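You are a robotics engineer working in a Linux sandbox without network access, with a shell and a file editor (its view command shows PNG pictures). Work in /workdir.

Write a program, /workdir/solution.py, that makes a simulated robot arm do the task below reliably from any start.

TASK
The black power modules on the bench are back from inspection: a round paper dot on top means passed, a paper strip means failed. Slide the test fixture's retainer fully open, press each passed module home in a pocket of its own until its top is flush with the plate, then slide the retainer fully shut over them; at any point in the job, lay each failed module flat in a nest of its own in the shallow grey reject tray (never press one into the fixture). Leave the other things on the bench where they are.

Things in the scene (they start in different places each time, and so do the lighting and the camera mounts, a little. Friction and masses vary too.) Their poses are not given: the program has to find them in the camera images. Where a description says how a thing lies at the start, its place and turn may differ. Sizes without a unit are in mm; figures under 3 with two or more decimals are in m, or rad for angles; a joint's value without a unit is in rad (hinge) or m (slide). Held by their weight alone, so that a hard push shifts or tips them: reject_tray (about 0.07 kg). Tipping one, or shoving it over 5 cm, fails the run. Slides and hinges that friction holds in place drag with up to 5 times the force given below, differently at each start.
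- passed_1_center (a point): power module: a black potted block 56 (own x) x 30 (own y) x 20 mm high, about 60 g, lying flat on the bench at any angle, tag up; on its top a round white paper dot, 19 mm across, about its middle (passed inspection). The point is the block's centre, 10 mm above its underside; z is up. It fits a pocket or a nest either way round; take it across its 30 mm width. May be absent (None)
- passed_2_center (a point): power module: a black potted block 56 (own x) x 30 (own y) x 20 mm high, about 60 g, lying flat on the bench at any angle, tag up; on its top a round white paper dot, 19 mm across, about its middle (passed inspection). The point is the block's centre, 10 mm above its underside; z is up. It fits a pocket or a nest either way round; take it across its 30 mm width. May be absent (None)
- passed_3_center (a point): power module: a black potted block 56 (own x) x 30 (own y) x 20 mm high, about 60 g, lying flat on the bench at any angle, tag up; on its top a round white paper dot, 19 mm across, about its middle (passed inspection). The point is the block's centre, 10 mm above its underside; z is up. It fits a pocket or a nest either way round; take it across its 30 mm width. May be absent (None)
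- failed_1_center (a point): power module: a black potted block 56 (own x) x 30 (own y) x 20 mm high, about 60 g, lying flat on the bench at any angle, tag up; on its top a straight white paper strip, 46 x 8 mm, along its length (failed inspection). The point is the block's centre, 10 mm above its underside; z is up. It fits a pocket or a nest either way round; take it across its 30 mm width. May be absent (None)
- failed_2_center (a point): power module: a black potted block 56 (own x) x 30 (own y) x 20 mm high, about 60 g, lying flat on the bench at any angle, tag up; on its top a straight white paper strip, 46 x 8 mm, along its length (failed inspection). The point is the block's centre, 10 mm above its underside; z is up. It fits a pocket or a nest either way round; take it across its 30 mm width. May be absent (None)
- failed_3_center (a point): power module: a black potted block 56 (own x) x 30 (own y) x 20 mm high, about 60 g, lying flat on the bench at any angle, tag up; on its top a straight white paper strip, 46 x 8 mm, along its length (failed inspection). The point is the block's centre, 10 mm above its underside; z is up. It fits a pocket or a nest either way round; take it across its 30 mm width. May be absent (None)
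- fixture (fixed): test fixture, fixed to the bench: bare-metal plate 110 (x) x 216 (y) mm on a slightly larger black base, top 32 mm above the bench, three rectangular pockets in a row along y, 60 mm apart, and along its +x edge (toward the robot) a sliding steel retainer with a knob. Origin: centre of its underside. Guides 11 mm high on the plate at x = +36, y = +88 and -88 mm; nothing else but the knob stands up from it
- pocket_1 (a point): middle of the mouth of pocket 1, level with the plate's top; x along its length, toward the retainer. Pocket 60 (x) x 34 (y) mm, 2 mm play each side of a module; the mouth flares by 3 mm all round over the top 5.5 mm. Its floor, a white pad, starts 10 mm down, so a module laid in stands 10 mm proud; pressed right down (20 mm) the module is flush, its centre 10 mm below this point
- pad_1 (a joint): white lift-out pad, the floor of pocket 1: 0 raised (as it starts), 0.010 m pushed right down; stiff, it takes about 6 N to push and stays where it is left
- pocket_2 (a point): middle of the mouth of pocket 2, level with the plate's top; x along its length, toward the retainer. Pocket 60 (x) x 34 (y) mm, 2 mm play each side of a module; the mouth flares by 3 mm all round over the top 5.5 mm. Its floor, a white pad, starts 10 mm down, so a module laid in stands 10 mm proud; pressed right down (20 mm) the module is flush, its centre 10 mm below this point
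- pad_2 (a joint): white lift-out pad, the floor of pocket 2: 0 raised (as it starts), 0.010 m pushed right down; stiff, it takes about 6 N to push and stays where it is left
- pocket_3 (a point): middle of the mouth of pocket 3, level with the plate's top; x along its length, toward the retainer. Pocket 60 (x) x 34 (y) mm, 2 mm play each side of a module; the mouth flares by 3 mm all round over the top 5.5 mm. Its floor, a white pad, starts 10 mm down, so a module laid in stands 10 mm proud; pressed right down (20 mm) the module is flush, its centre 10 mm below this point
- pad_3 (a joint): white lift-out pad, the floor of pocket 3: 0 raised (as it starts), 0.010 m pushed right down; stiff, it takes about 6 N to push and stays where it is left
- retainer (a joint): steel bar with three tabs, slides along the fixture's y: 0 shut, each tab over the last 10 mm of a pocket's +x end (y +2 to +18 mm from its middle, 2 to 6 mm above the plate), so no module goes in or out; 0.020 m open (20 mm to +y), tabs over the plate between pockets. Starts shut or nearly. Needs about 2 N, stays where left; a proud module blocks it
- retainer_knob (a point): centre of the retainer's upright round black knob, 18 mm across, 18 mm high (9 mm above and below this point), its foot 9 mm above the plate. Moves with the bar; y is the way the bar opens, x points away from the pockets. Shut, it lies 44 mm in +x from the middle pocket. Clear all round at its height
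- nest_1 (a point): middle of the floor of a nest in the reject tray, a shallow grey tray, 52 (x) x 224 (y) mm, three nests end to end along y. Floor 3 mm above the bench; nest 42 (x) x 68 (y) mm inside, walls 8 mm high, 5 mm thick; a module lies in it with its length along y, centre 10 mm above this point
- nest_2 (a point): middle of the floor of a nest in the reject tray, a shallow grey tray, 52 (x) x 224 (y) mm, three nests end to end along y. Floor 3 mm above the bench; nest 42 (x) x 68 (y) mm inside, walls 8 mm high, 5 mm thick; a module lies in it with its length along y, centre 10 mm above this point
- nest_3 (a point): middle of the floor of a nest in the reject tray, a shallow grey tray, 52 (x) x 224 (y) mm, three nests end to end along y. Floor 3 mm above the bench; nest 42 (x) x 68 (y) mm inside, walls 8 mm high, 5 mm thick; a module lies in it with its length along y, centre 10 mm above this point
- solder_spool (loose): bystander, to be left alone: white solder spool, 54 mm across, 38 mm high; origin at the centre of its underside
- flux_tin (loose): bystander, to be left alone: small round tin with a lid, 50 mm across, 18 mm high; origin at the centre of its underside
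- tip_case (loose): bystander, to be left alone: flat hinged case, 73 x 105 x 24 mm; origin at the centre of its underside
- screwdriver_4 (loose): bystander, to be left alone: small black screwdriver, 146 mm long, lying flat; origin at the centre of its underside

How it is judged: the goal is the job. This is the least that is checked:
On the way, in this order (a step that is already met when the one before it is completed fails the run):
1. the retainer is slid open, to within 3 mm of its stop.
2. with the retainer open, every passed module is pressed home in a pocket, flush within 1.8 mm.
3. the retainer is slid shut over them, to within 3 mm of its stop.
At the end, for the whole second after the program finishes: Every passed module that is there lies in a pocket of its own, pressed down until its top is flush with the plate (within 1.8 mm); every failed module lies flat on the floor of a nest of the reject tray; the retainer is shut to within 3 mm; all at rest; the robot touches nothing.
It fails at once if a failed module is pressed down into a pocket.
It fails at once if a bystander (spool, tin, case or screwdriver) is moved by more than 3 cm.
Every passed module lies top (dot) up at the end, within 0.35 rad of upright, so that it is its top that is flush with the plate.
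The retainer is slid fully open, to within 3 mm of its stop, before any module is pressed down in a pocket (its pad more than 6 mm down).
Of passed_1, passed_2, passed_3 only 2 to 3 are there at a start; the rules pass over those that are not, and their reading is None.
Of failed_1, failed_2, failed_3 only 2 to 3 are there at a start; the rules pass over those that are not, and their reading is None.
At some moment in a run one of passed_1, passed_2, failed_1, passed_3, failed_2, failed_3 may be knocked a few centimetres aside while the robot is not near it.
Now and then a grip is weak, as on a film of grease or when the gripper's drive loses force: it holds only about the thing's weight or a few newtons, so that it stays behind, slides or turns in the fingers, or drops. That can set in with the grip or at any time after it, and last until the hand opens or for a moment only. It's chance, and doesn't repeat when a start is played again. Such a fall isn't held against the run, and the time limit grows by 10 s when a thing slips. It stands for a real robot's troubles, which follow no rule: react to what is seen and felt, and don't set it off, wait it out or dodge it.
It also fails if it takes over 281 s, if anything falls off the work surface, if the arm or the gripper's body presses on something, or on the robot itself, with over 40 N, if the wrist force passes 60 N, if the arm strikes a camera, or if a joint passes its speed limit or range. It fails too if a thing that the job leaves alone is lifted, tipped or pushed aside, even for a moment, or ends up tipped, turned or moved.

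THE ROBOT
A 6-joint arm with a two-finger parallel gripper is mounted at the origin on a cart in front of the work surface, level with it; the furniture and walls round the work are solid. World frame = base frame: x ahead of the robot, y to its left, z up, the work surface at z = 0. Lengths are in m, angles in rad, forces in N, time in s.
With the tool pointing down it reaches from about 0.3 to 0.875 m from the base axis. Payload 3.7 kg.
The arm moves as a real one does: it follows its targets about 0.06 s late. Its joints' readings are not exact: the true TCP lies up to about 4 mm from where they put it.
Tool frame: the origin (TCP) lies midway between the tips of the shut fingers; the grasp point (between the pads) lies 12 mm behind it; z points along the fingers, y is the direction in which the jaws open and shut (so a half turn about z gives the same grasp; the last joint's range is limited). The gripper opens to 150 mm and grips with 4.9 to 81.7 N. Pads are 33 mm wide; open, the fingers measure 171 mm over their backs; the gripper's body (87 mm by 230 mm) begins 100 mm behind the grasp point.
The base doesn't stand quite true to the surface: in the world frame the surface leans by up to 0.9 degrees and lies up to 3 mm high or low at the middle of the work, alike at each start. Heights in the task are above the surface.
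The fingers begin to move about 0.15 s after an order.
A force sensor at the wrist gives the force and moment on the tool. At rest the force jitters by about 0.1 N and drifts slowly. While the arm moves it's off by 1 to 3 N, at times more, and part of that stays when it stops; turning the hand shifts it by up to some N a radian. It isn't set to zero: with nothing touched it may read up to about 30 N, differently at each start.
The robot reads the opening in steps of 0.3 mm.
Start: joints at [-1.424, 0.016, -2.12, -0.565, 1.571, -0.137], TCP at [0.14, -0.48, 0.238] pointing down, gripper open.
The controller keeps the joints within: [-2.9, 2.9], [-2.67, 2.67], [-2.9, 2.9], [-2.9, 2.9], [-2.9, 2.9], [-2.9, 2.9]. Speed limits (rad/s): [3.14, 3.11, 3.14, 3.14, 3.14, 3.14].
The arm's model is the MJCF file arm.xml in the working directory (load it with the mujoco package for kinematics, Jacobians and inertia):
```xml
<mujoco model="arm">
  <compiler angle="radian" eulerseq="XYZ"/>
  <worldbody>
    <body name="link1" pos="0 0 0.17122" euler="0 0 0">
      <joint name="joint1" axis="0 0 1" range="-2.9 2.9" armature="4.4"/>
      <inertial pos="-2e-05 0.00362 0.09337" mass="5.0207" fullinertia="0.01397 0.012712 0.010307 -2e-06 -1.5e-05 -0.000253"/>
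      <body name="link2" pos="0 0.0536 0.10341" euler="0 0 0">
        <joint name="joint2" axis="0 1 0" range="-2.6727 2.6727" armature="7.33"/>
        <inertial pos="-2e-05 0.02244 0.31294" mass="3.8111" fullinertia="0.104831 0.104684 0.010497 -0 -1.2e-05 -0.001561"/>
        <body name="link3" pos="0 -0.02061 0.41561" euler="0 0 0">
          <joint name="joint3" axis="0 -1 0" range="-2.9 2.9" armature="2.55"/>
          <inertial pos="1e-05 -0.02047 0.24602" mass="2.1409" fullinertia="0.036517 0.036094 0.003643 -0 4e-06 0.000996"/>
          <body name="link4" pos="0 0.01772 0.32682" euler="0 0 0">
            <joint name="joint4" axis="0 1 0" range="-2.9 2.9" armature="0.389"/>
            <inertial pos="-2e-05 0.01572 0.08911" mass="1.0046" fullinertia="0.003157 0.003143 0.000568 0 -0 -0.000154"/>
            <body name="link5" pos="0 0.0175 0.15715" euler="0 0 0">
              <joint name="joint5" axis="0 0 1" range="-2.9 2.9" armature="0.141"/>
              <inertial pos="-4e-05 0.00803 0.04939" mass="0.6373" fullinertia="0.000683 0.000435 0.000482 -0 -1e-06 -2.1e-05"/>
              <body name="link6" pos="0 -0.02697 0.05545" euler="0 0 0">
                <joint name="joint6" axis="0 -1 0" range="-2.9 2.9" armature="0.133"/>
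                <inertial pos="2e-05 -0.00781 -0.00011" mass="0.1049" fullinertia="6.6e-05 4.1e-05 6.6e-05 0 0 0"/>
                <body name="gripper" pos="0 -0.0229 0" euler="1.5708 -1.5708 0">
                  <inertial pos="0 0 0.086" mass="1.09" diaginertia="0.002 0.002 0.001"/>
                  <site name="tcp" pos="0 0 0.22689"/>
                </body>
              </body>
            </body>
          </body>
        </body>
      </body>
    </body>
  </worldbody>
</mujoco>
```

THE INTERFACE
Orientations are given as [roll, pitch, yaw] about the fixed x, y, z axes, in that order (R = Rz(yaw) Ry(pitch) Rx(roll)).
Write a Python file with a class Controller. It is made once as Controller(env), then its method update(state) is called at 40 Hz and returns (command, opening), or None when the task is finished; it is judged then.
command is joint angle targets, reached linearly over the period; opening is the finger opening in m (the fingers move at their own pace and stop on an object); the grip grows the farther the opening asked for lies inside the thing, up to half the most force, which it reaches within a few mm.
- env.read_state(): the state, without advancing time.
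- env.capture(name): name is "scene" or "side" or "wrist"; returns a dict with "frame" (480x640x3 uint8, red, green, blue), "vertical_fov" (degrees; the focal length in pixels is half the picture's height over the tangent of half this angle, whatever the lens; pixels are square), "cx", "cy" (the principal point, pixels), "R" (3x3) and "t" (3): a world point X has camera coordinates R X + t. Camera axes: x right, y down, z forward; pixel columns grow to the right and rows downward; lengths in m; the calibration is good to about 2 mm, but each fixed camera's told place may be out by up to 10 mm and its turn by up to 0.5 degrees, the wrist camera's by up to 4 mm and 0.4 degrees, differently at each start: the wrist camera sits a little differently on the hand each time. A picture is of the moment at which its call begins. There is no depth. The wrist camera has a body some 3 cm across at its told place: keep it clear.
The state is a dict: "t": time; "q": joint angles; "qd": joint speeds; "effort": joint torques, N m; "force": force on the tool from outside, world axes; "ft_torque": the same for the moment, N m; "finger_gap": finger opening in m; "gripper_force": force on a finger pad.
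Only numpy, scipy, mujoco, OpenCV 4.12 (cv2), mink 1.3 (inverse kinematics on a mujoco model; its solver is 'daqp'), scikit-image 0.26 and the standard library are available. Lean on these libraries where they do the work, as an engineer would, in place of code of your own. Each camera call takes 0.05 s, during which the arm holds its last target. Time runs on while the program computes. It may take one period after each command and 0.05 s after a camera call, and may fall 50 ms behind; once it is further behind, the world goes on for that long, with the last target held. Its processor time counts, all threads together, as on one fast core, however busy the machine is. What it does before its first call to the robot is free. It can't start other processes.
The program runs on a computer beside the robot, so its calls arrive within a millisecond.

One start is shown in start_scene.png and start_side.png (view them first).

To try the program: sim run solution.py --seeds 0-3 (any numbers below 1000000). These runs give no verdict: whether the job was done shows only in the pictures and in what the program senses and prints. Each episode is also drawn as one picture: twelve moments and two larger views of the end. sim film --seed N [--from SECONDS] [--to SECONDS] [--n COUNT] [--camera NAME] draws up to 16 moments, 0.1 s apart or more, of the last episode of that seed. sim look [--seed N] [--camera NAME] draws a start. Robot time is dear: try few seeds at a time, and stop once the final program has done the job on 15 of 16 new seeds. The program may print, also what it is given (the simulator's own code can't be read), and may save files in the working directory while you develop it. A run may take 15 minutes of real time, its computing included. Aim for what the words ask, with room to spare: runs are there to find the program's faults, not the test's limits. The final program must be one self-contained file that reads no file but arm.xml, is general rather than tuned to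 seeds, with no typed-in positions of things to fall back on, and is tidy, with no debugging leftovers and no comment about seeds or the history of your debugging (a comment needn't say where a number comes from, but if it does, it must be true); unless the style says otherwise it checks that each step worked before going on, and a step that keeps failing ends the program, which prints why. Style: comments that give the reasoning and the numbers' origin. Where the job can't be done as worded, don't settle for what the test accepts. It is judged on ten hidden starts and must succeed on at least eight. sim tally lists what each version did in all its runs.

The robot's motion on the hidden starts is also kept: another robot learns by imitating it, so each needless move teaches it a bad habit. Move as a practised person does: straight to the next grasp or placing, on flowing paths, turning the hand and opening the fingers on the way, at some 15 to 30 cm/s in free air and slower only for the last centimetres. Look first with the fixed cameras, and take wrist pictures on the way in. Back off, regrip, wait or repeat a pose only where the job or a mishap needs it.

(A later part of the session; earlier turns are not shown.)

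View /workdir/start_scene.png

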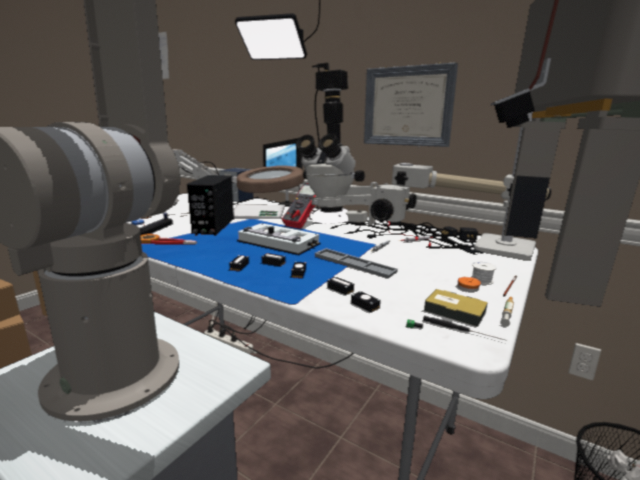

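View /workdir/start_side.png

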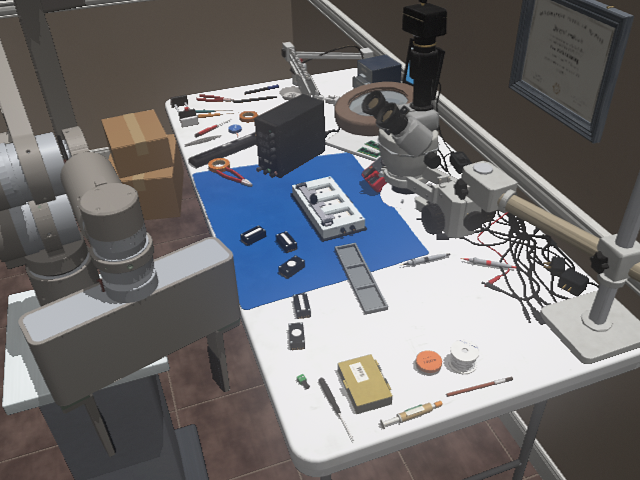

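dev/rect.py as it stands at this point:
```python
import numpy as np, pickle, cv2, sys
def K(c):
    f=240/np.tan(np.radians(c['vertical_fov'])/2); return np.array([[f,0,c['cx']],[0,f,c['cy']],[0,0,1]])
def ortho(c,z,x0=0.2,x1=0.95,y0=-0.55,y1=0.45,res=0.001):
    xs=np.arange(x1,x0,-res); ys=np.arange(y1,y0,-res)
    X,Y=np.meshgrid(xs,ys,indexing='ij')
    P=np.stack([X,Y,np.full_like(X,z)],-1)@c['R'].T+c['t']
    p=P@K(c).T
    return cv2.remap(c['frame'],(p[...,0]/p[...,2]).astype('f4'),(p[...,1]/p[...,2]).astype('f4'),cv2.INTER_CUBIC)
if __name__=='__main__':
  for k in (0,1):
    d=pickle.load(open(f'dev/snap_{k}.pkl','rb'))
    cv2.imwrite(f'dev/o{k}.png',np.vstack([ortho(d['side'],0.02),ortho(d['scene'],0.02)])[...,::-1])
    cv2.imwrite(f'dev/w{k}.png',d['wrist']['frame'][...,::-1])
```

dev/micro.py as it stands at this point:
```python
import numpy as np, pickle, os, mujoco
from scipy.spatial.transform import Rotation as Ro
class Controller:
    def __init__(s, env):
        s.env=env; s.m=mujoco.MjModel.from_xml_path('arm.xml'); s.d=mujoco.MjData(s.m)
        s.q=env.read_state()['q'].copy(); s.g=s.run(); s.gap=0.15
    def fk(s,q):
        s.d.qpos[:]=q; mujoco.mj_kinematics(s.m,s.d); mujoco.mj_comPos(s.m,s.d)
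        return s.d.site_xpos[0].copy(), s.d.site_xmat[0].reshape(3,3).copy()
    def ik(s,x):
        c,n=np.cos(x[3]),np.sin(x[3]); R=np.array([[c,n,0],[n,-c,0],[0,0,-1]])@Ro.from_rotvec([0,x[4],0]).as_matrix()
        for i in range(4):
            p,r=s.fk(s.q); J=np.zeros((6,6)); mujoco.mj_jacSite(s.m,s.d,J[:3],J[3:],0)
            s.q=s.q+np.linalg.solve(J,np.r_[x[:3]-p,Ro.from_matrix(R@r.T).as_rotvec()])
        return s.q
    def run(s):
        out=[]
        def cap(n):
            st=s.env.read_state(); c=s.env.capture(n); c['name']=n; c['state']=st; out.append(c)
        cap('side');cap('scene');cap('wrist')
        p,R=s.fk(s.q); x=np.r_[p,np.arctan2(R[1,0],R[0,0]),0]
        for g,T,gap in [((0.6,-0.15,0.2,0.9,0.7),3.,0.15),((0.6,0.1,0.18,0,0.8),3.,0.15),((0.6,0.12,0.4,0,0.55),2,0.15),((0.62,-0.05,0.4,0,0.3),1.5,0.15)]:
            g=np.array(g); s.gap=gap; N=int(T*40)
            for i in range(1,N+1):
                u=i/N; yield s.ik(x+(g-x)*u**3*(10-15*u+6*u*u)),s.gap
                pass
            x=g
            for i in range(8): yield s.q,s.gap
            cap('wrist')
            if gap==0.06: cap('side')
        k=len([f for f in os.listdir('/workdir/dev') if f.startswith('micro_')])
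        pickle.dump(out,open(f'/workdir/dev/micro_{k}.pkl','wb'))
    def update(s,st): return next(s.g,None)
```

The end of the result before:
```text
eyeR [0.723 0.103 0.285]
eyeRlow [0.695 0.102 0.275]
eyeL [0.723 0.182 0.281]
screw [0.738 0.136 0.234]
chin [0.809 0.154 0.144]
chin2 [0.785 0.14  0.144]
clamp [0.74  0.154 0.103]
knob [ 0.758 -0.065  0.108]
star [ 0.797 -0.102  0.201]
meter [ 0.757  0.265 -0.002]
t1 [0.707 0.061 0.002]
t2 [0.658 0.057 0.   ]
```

```bash
cd /workdir; python - <<'E'
s=open('dev/micro.py').read()
i=s.index("        for g,T,gap"); j=s.index("    def update")
s=s[:i]+'''        def go(g,T):
            nonlocal x
            g=np.array(g,float); N=int(T*40); x0=x.copy()
            for i in range(1,N+1):
                u=i/N; x=x0+(g-x0)*u**3*(10-15*u+6*u*u); yield s.ik(x),0.04
            for i in range(8): yield s.q,0.04
        def probe():
            nonlocal x
            f0=s.st['force'].copy(); e0=s.st['effort'].copy()
            while x[0]<0.70:
                x[0]+=0.001; yield s.ik(x),0.04
                p,_=s.fk(s.st['q']); df=s.st['force']-f0
                if round(x[0]*1000)%10==0: print(x[0].round(3),p.round(4),df.round(1),(s.st['effort']-e0).round(1))
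                if np.linalg.norm(df)>6 or x[0]-p[0]>0.005: print('contact',p,df); break
            cap('side')
        yield from go((0.5,-0.1,0.15,-1.57,0),2.)
        yield from go((0.58,0.13,0.03,-1.57,0),1.5)
        yield from probe()
        yield from go((0.5,0.11,0.06,-1.57,0),1)
        yield from go((0.56,0.11,0.05,0,0),1.5)
        yield from probe()
        import cv2; cv2.imwrite('/workdir/dev/a.png',np.hstack([c['frame'] for c in out[-2:]])[...,::-1])
'''+"    def update(s,st):\n        s.st=st; return next(s.g,None)\n"
open('dev/probe.py','w').write(s)
E
sim run dev/probe.py --seeds 14
```

View /workdir/dev/a.png

```text
seed 14: stopped at 10.73 s: the arm or the gripper's body pressed on something with over 40 N (gripper body/arm wrist3 on microscope_c18) (10.73 s)
  peaks (forces smoothed over 0.04 s; joint_speed as a share of its limit): {'wrist_N': 44.28, 'joint_speed': 0.62}
  printed:
    0.59 [0.589  0.1302 0.0312] [ 0.2  0.1 -0.1] [-0.6  6.3 -0.   1.9 -0.  -0.4]
    0.6 [0.5983 0.13   0.0301] [0.2 0.3 0. ] [-0.6  5.4  1.   1.8  0.  -0.4]
    0.61 [0.6082 0.13   0.03  ] [-0.4  0.7 -0.1] [-0.7  5.   1.2  1.8  0.  -0.4]
    contact [0.61530097 0.13004956 0.02930534] [-9.92911361  1.55712601 -1.10523851]
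    0.57 [0.5684 0.11   0.0503] [0.4 0.6 0.1] [ 0.1  1.2  0.5  0.1  0.  -0. ]
    0.58 [0.5782 0.11   0.05  ] [-0.5 -0.   0.3] [ 0.   0.9  1.5  0.   0.  -0. ]
    0.59 [0.5881 0.11   0.05  ] [ 0.2 -0.1  0.6] [0.  0.3 1.7 0.  0.1 0. ]
    0.6 [0.5981 0.11   0.05  ] [-0.   0.2  0.1] [ 0.  -0.2  1.9  0.   0.1  0. ]
    0.61 [0.6081 0.11   0.05  ] [ 0.2  0.1 -0.1] [ 0.  -0.8  2.2  0.   0.1  0. ]
    0.62 [0.6181 0.11   0.05  ] [ 0.1 -0.1 -0.1] [ 0.  -1.4  2.4  0.   0.1  0. ]
    0.63 [0.6281 0.11   0.05  ] [0.1 0.  0.2] [ 0.  -2.   2.7  0.   0.1  0. ]
    0.64 [0.6381 0.11   0.05  ] [-0.2 -0.2 -0.5] [ 0.  -2.5  2.9  0.   0.2 -0. ]
    0.65 [0.6481 0.11   0.05  ] [-0.2  0.5 -0.5] [ 0.  -3.1  3.2  0.   0.2 -0. ]
    0.66 [0.6581 0.11   0.05  ] [-0.5 -0.  -0.3] [ 0.  -3.7  3.4  0.   0.2  0. ]
    0.67 [0.6681 0.11   0.05  ] [-18.   -0.3   3. ] [ 0.  -4.2  3.7  0.1  0.2 -0. ]
    contact [0.66809624 0.10996474 0.04998548] [-17.98149069  -0.27114559   2.96187581]
seed 14 drawn, picture: /workdir/pics/film_21_14.png
1 run
```

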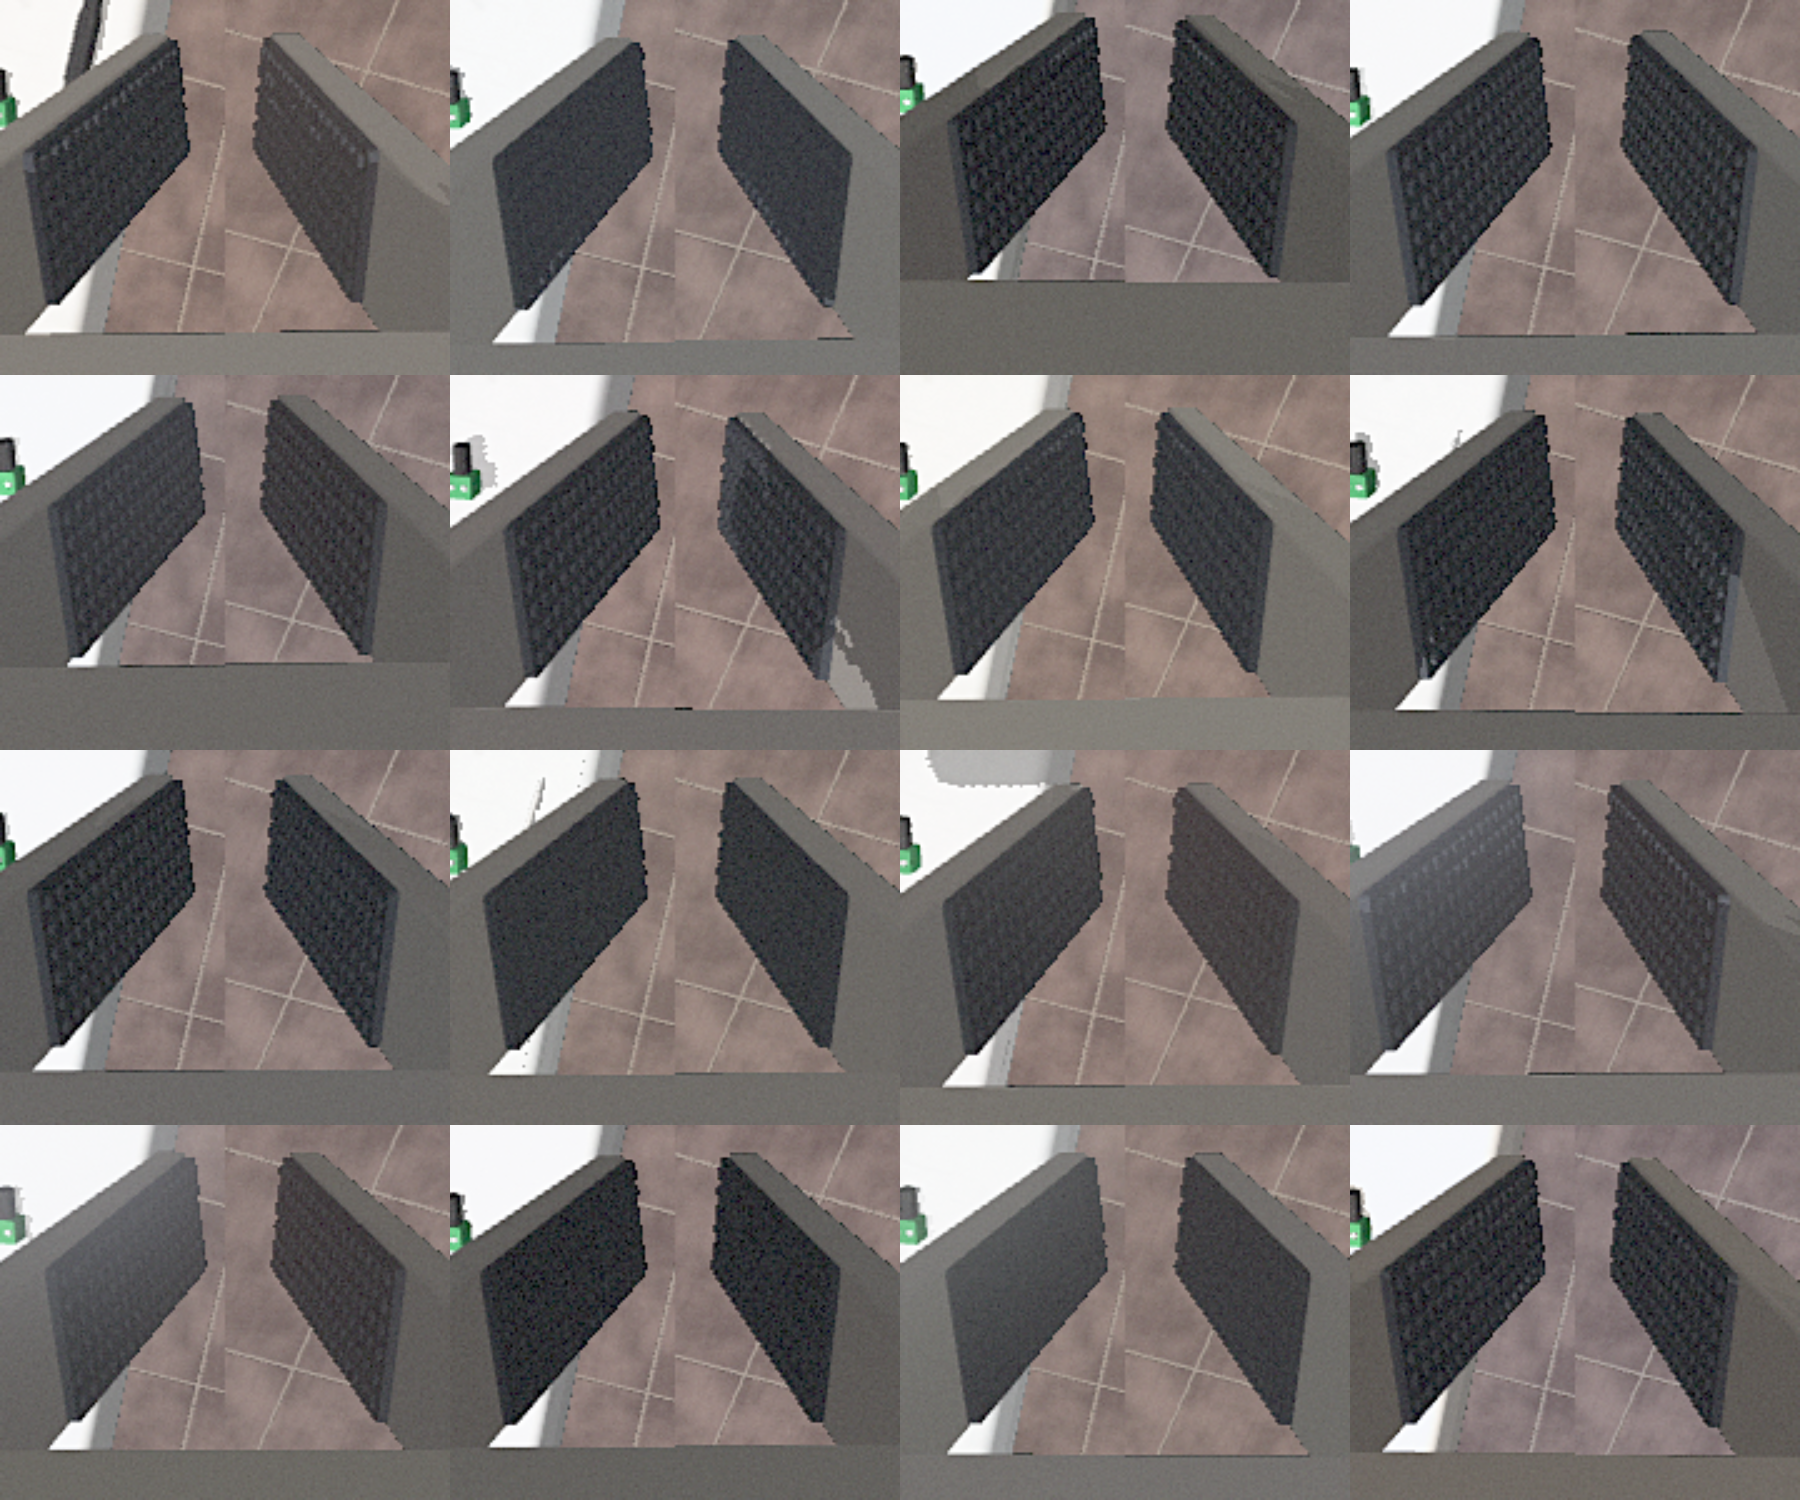

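```bash
cd /workdir; cat > dev/g.py <<'E'
import numpy as np, pickle,sys,cv2,glob,mujoco
sys.path.insert(0,'dev')
from rect import K
np.set_printoptions(precision=4,suppress=True)
m=mujoco.MjModel.from_xml_path('arm.xml'); d=mujoco.MjData(m)
def tool(c,q):
    d.qpos[:]=q; mujoco.mj_kinematics(m,d); p=d.site_xpos[0]; R=d.site_xmat[0].reshape(3,3)
    return c['R']@R, c['R']@p+c['t']
S=[pickle.load(open(f,'rb')) for f in sorted(glob.glob('dev/snap_*.pkl'))]
for c in pickle.load(open('dev/surv_0.pkl','rb')):
    if c['name']=='wrist':
        R,t=tool(c,c['state']['q']); print(-R.T@t, c['state']['finger_gap'],np.abs(c['state']['qd']).max())
# pad planes, rectified
rows=[]
for s in [S[i] for i in (0,1,3,5,7,9)]:
    c=s['wrist']; R,t=tool(c,s['state']['q']); o=[]
    for y in(-.075,.075):
        X,Z=np.meshgrid(np.arange(-.03,.03,.0002),np.arange(-.08,.015,.0002))
        p=(np.stack([X,X*0+y,Z],-1)@R.T+t)@K(c).T
        im=cv2.remap(((c['frame']/255.)**.5*255).astype('u1'),(p[...,0]/p[...,2]).astype('f4'),(p[...,1]/p[...,2]).astype('f4'),cv2.INTER_CUBIC)
        cv2.rectangle(im,(int(13.5*5),100),(int(46.5*5),400),(0,255,0),1); o.append(im)
    rows.append(np.vstack(o))
cv2.imwrite('dev/a.png',np.hstack(rows)[...,::-1])
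# fixture / module top views
from rect import ortho
a=[c for c in pickle.load(open('dev/surv_0.pkl','rb'))[2:] if c['name']=='wrist']
cv2.imwrite('dev/m.png',np.vstack([ortho(a[6],0.032,0.53,0.69,0.05,0.35,0.0002),ortho(a[8],0.02,0.38,0.52,-0.02,0.28,0.0002)])[...,::-1])
E
python dev/g.py
```

View /workdir/dev/a.png

View /workdir/dev/m.png

```text
[ 0.082   0.009  -0.2072] 0.14996500000000001 0.003265577588630994
[ 0.082   0.009  -0.2072] 0.059986 0.8421403006544811
[ 0.082   0.009  -0.2072] 0.059986 0.003295087849412389
[ 0.082   0.009  -0.2072] 0.03033 0.6282742374174194
[ 0.082   0.009  -0.2072] 0.029993 0.007413953821895215
[ 0.082   0.009  -0.2072] 0.000337 0.7137768104419699
[ 0.082   0.009  -0.2072] 0.000337 0.0032626522464015858
[ 0.082   0.009  -0.2072] 0.054257 1.8094896609806934
[ 0.082   0.009  -0.2072] 0.059986 0.005906093930666408
Traceback (most recent call last):
  File "/workdir/dev/g.py", line 27, in <module>
    cv2.imwrite('dev/m.png',np.vstack([ortho(a[6],0.032,0.53,0.69,0.05,0.35,0.0002),ortho(a[8],0.02,0.38,0.52,-0.02,0.28,0.0002)])[...,::-1])
                            ~~~~~~~~~^^^^^^^^^^^^^^^^^^^^^^^^^^^^^^^^^^^^^^^^^^^^^^^^^^^^^^^^^^^^^^^^^^^^^^^^^^^^^^^^^^^^^^^^^^^^^
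ValueError: all the input array dimensions except for the concatenation axis must match exactly, but along dimension 1, the array at index 0 has size 1500 and the array at index 1 has size 1501
```

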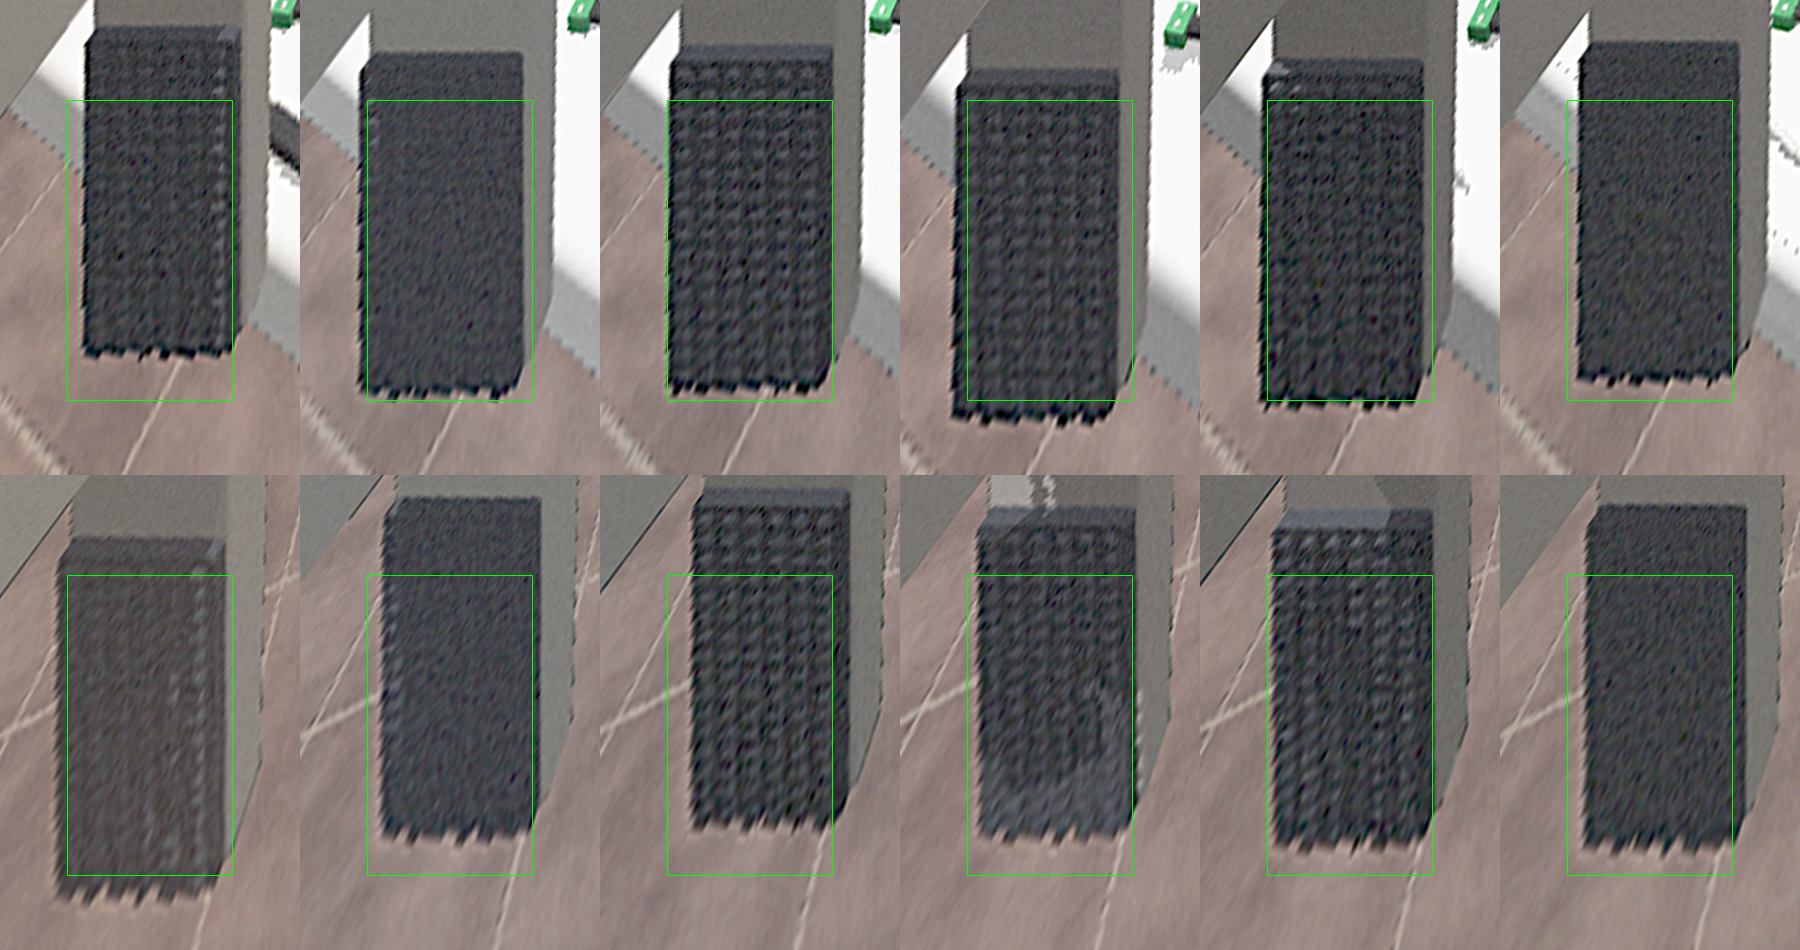

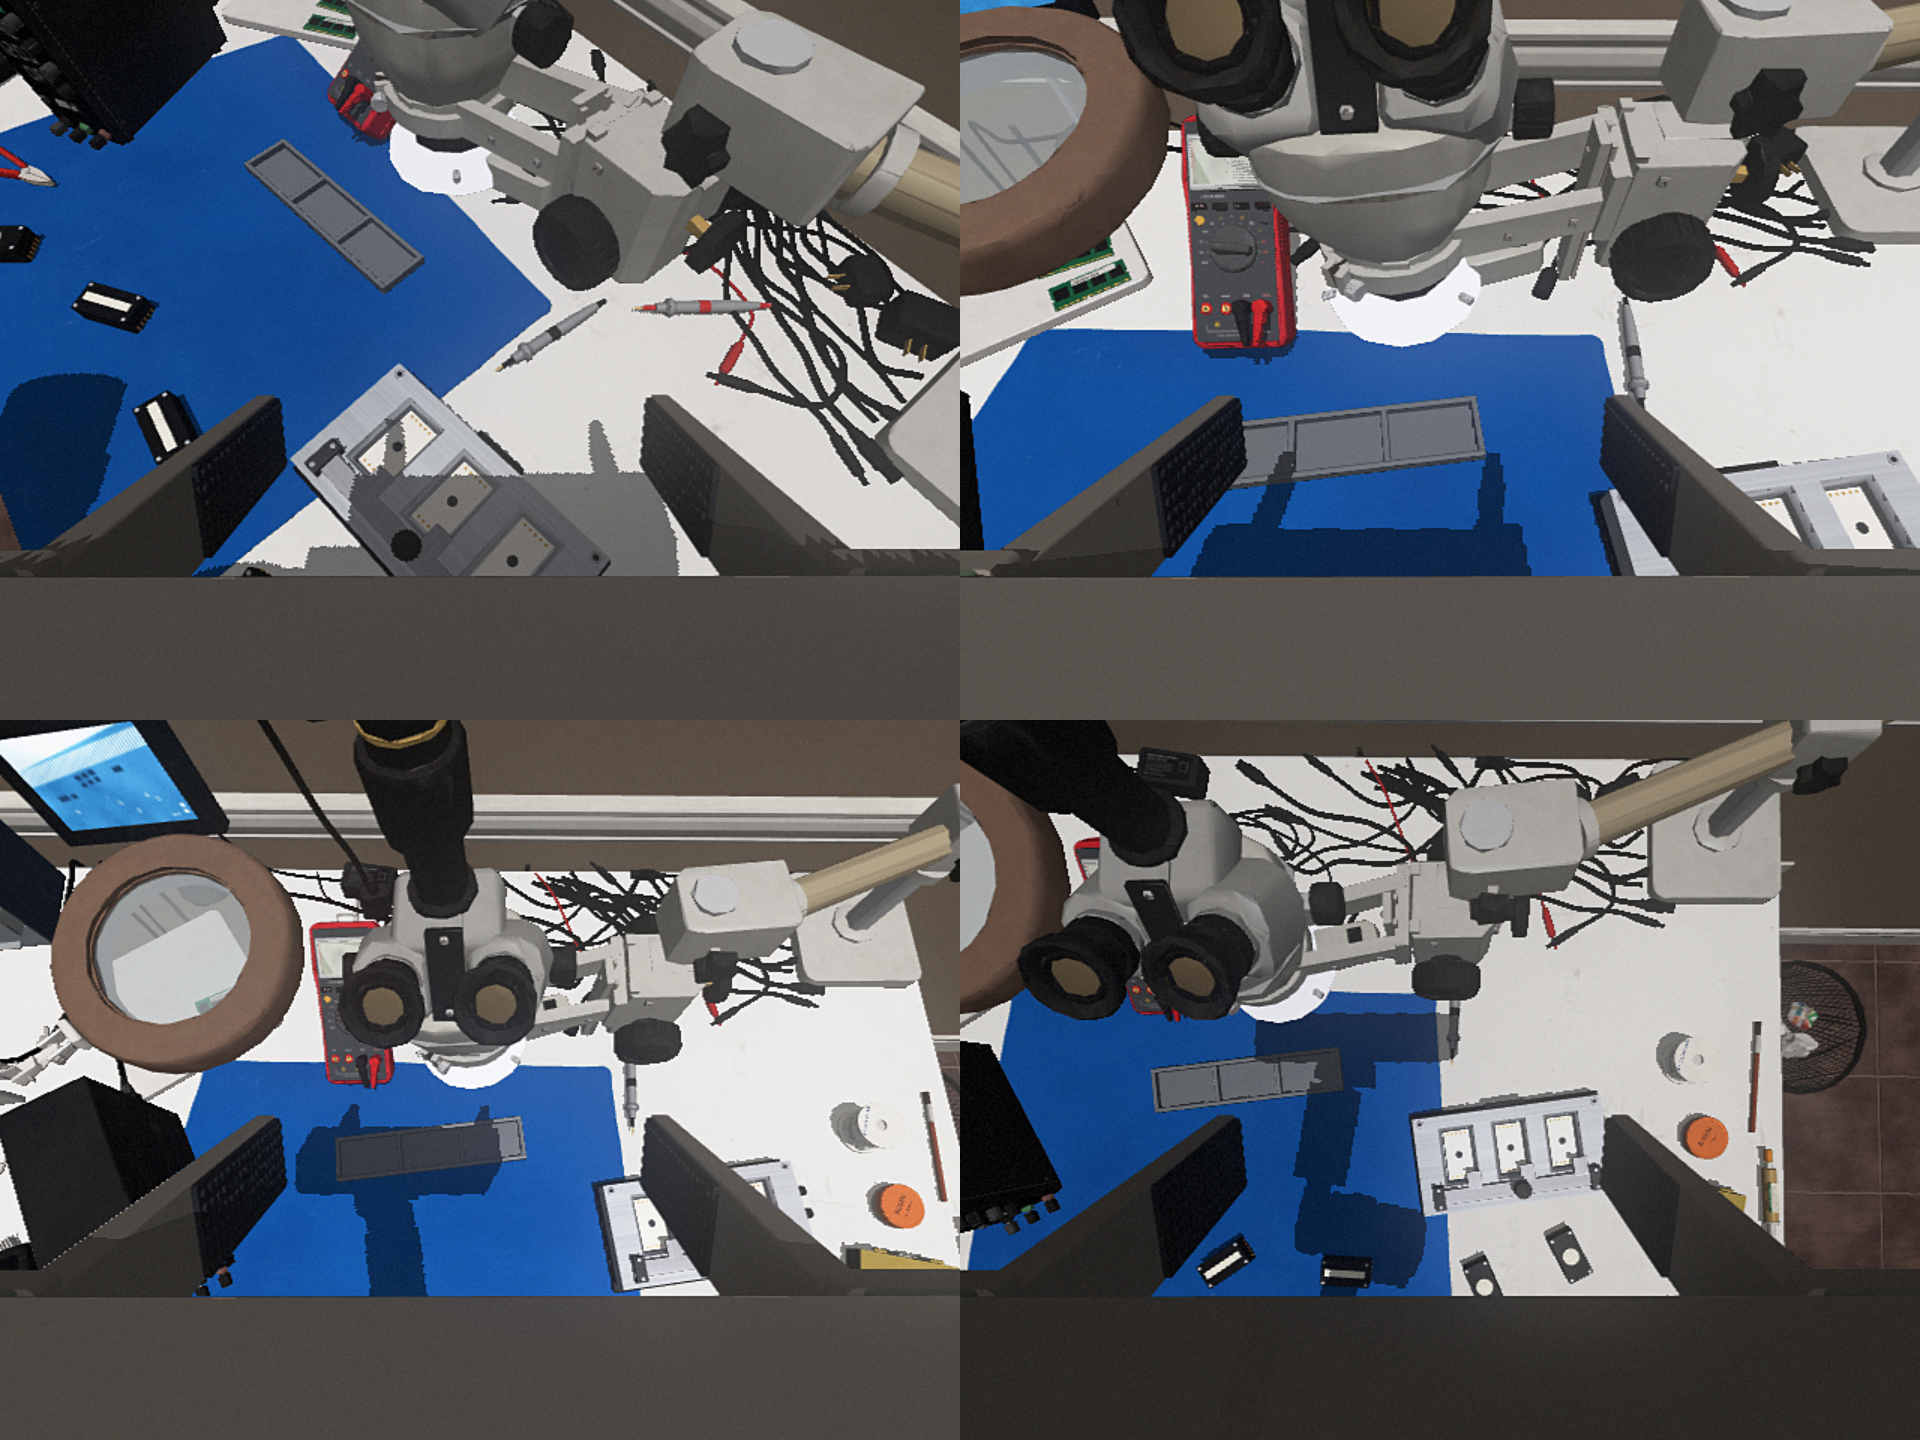

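```bash
cd /workdir; sed -i 's/ortho(a\[8\],0.02,0.38,0.52,-0.02,0.28,0.0002)/ortho(a[8],0.02,0.38,0.52,-0.02,0.28,0.0002)[:,:1500]/' dev/g.py; python dev/g.py >/dev/null; cat > dev/h.py <<'E'
import numpy as np, pickle,sys,cv2,glob,mujoco
from scipy.optimize import minimize
from scipy.ndimage import map_coordinates
sys.path.insert(0,'dev')
from rect import K
np.set_printoptions(precision=2,suppress=True)
m=mujoco.MjModel.from_xml_path('arm.xml'); d=mujoco.MjData(m)
def tool(c,q):
    d.qpos[:]=q; mujoco.mj_kinematics(m,d); p=d.site_xpos[0]; R=d.site_xmat[0].reshape(3,3)
    return c['R']@R, c['R']@p+c['t']
S=[pickle.load(open(f,'rb')) for f in sorted(glob.glob('dev/snap_*.pkl'))]
def model(g):
    x0,x1,z0,z1=g; P=[];D=[];u=np.linspace(.15,.85,12)[:,None]
    for y in(-75,75):
        c=np.array([[x0,y,z0],[x1,y,z0],[x1,y,z1],[x0,y,z1]],float)
        for i in range(4):
            a,b=c[i],c[(i+1)%4]; P.append(a+(b-a)*u); n=(a+b)/2-c.mean(0); D.append(np.tile(n/np.linalg.norm(n),(12,1)))
    return np.vstack(P)/1e3,np.vstack(D)/1e3
def prep(s):
    c=s['wrist']; R,t=tool(c,s['state']['q']); return R,t,K(c),cv2.GaussianBlur(np.log(c['frame'][...,0].astype('f4')+10),(0,0),1.0)
def score(pp,g,o):
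    R,t,k,im=pp; P,D=model(g); P=P-o/1e3
    def pr(P): p=(P@R.T+t)@k.T; return p[:,:2]/p[:,2:]
    a=pr(P); b=pr(P+D)-a
    T=np.vstack([np.tile(e[-1]-e[0],(12,1)) for e in a.reshape(8,12,2)]); n=T[:,::-1]*[1,-1]; n/=np.linalg.norm(n,axis=1)[:,None]; n*=np.sign((n*b).sum(1))[:,None]
    f=lambda p:map_coordinates(im,p.T[::-1],order=1)
    v=f(a+n)-f(a-n); return np.tanh(v/0.6).mean()
PP=[prep(s) for s in S]; g=np.array([-15.5,16.5,-3.5,-70])
O=[]
for pp in PP:
    G=np.stack(np.meshgrid(*[np.arange(-6,6.1,1.5)]*2,[-3,0,3]),-1).reshape(-1,3)
    O.append(G[np.argmax([score(pp,g,o) for o in G])])
nm=lambda f,x:minimize(f,x,method='Nelder-Mead',options=dict(initial_simplex=x+np.vstack([0*x,np.eye(len(x))*.7]),xatol=.02,fatol=1e-4)).x
for it in range(4):
    O=[nm(lambda o:-score(pp,g,o),o) for pp,o in zip(PP,O)]
    g=nm(lambda g:-sum(score(pp,g,o) for pp,o in zip(PP,O)),g); print(g,np.mean(O,0),np.std(O,0))
for pp,o in zip(PP,O): print(o,np.linalg.norm(o).round(1),score(pp,g,o).round(2))
E
python dev/h.py
```

View /workdir/dev/m.png

```text
[-15.78  16.62  -2.4  -70.32] [-1.13 -0.52  0.94] [1.54 1.63 2.24]
[-15.78  16.62  -2.26 -70.34] [-1.13 -0.51  1.08] [1.52 1.63 1.98]
[-15.78  16.62  -2.24 -70.35] [-1.14 -0.51  1.09] [1.52 1.63 1.98]
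[-15.78  16.62  -2.24 -70.35] [-1.14 -0.51  1.09] [1.52 1.63 1.98]
[-0.19  1.98  1.37] 2.4 0.77
[ 0.38 -1.64  1.91] 2.6 0.84
[-4.53 -1.4  -3.44] 5.9 0.71
[-1.44 -1.78  3.62] 4.3 0.78
[-2.47 -0.77 -2.18] 3.4 0.72
[ 1.34 -2.04 -0.76] 2.6 0.8
[ 0.49  1.92 -1.1 ] 2.3 0.84
[ 1.06 -1.21  0.09] 1.6 0.78
[-2.93 -0.12  3.32] 4.4 0.81
[-1.81 -0.63  2.5 ] 3.2 0.86
[-0.08 -1.35  1.43] 2.0 0.73
[-2.08  3.11  3.35] 5.0 0.63
[-1.95 -2.28  1.72] 3.5 0.64
[-1.37  0.22  1.78] 2.3 0.86
[-1.81 -2.75  2.38] 4.1 0.76
[-0.83  0.65  1.48] 1.8 0.81
```

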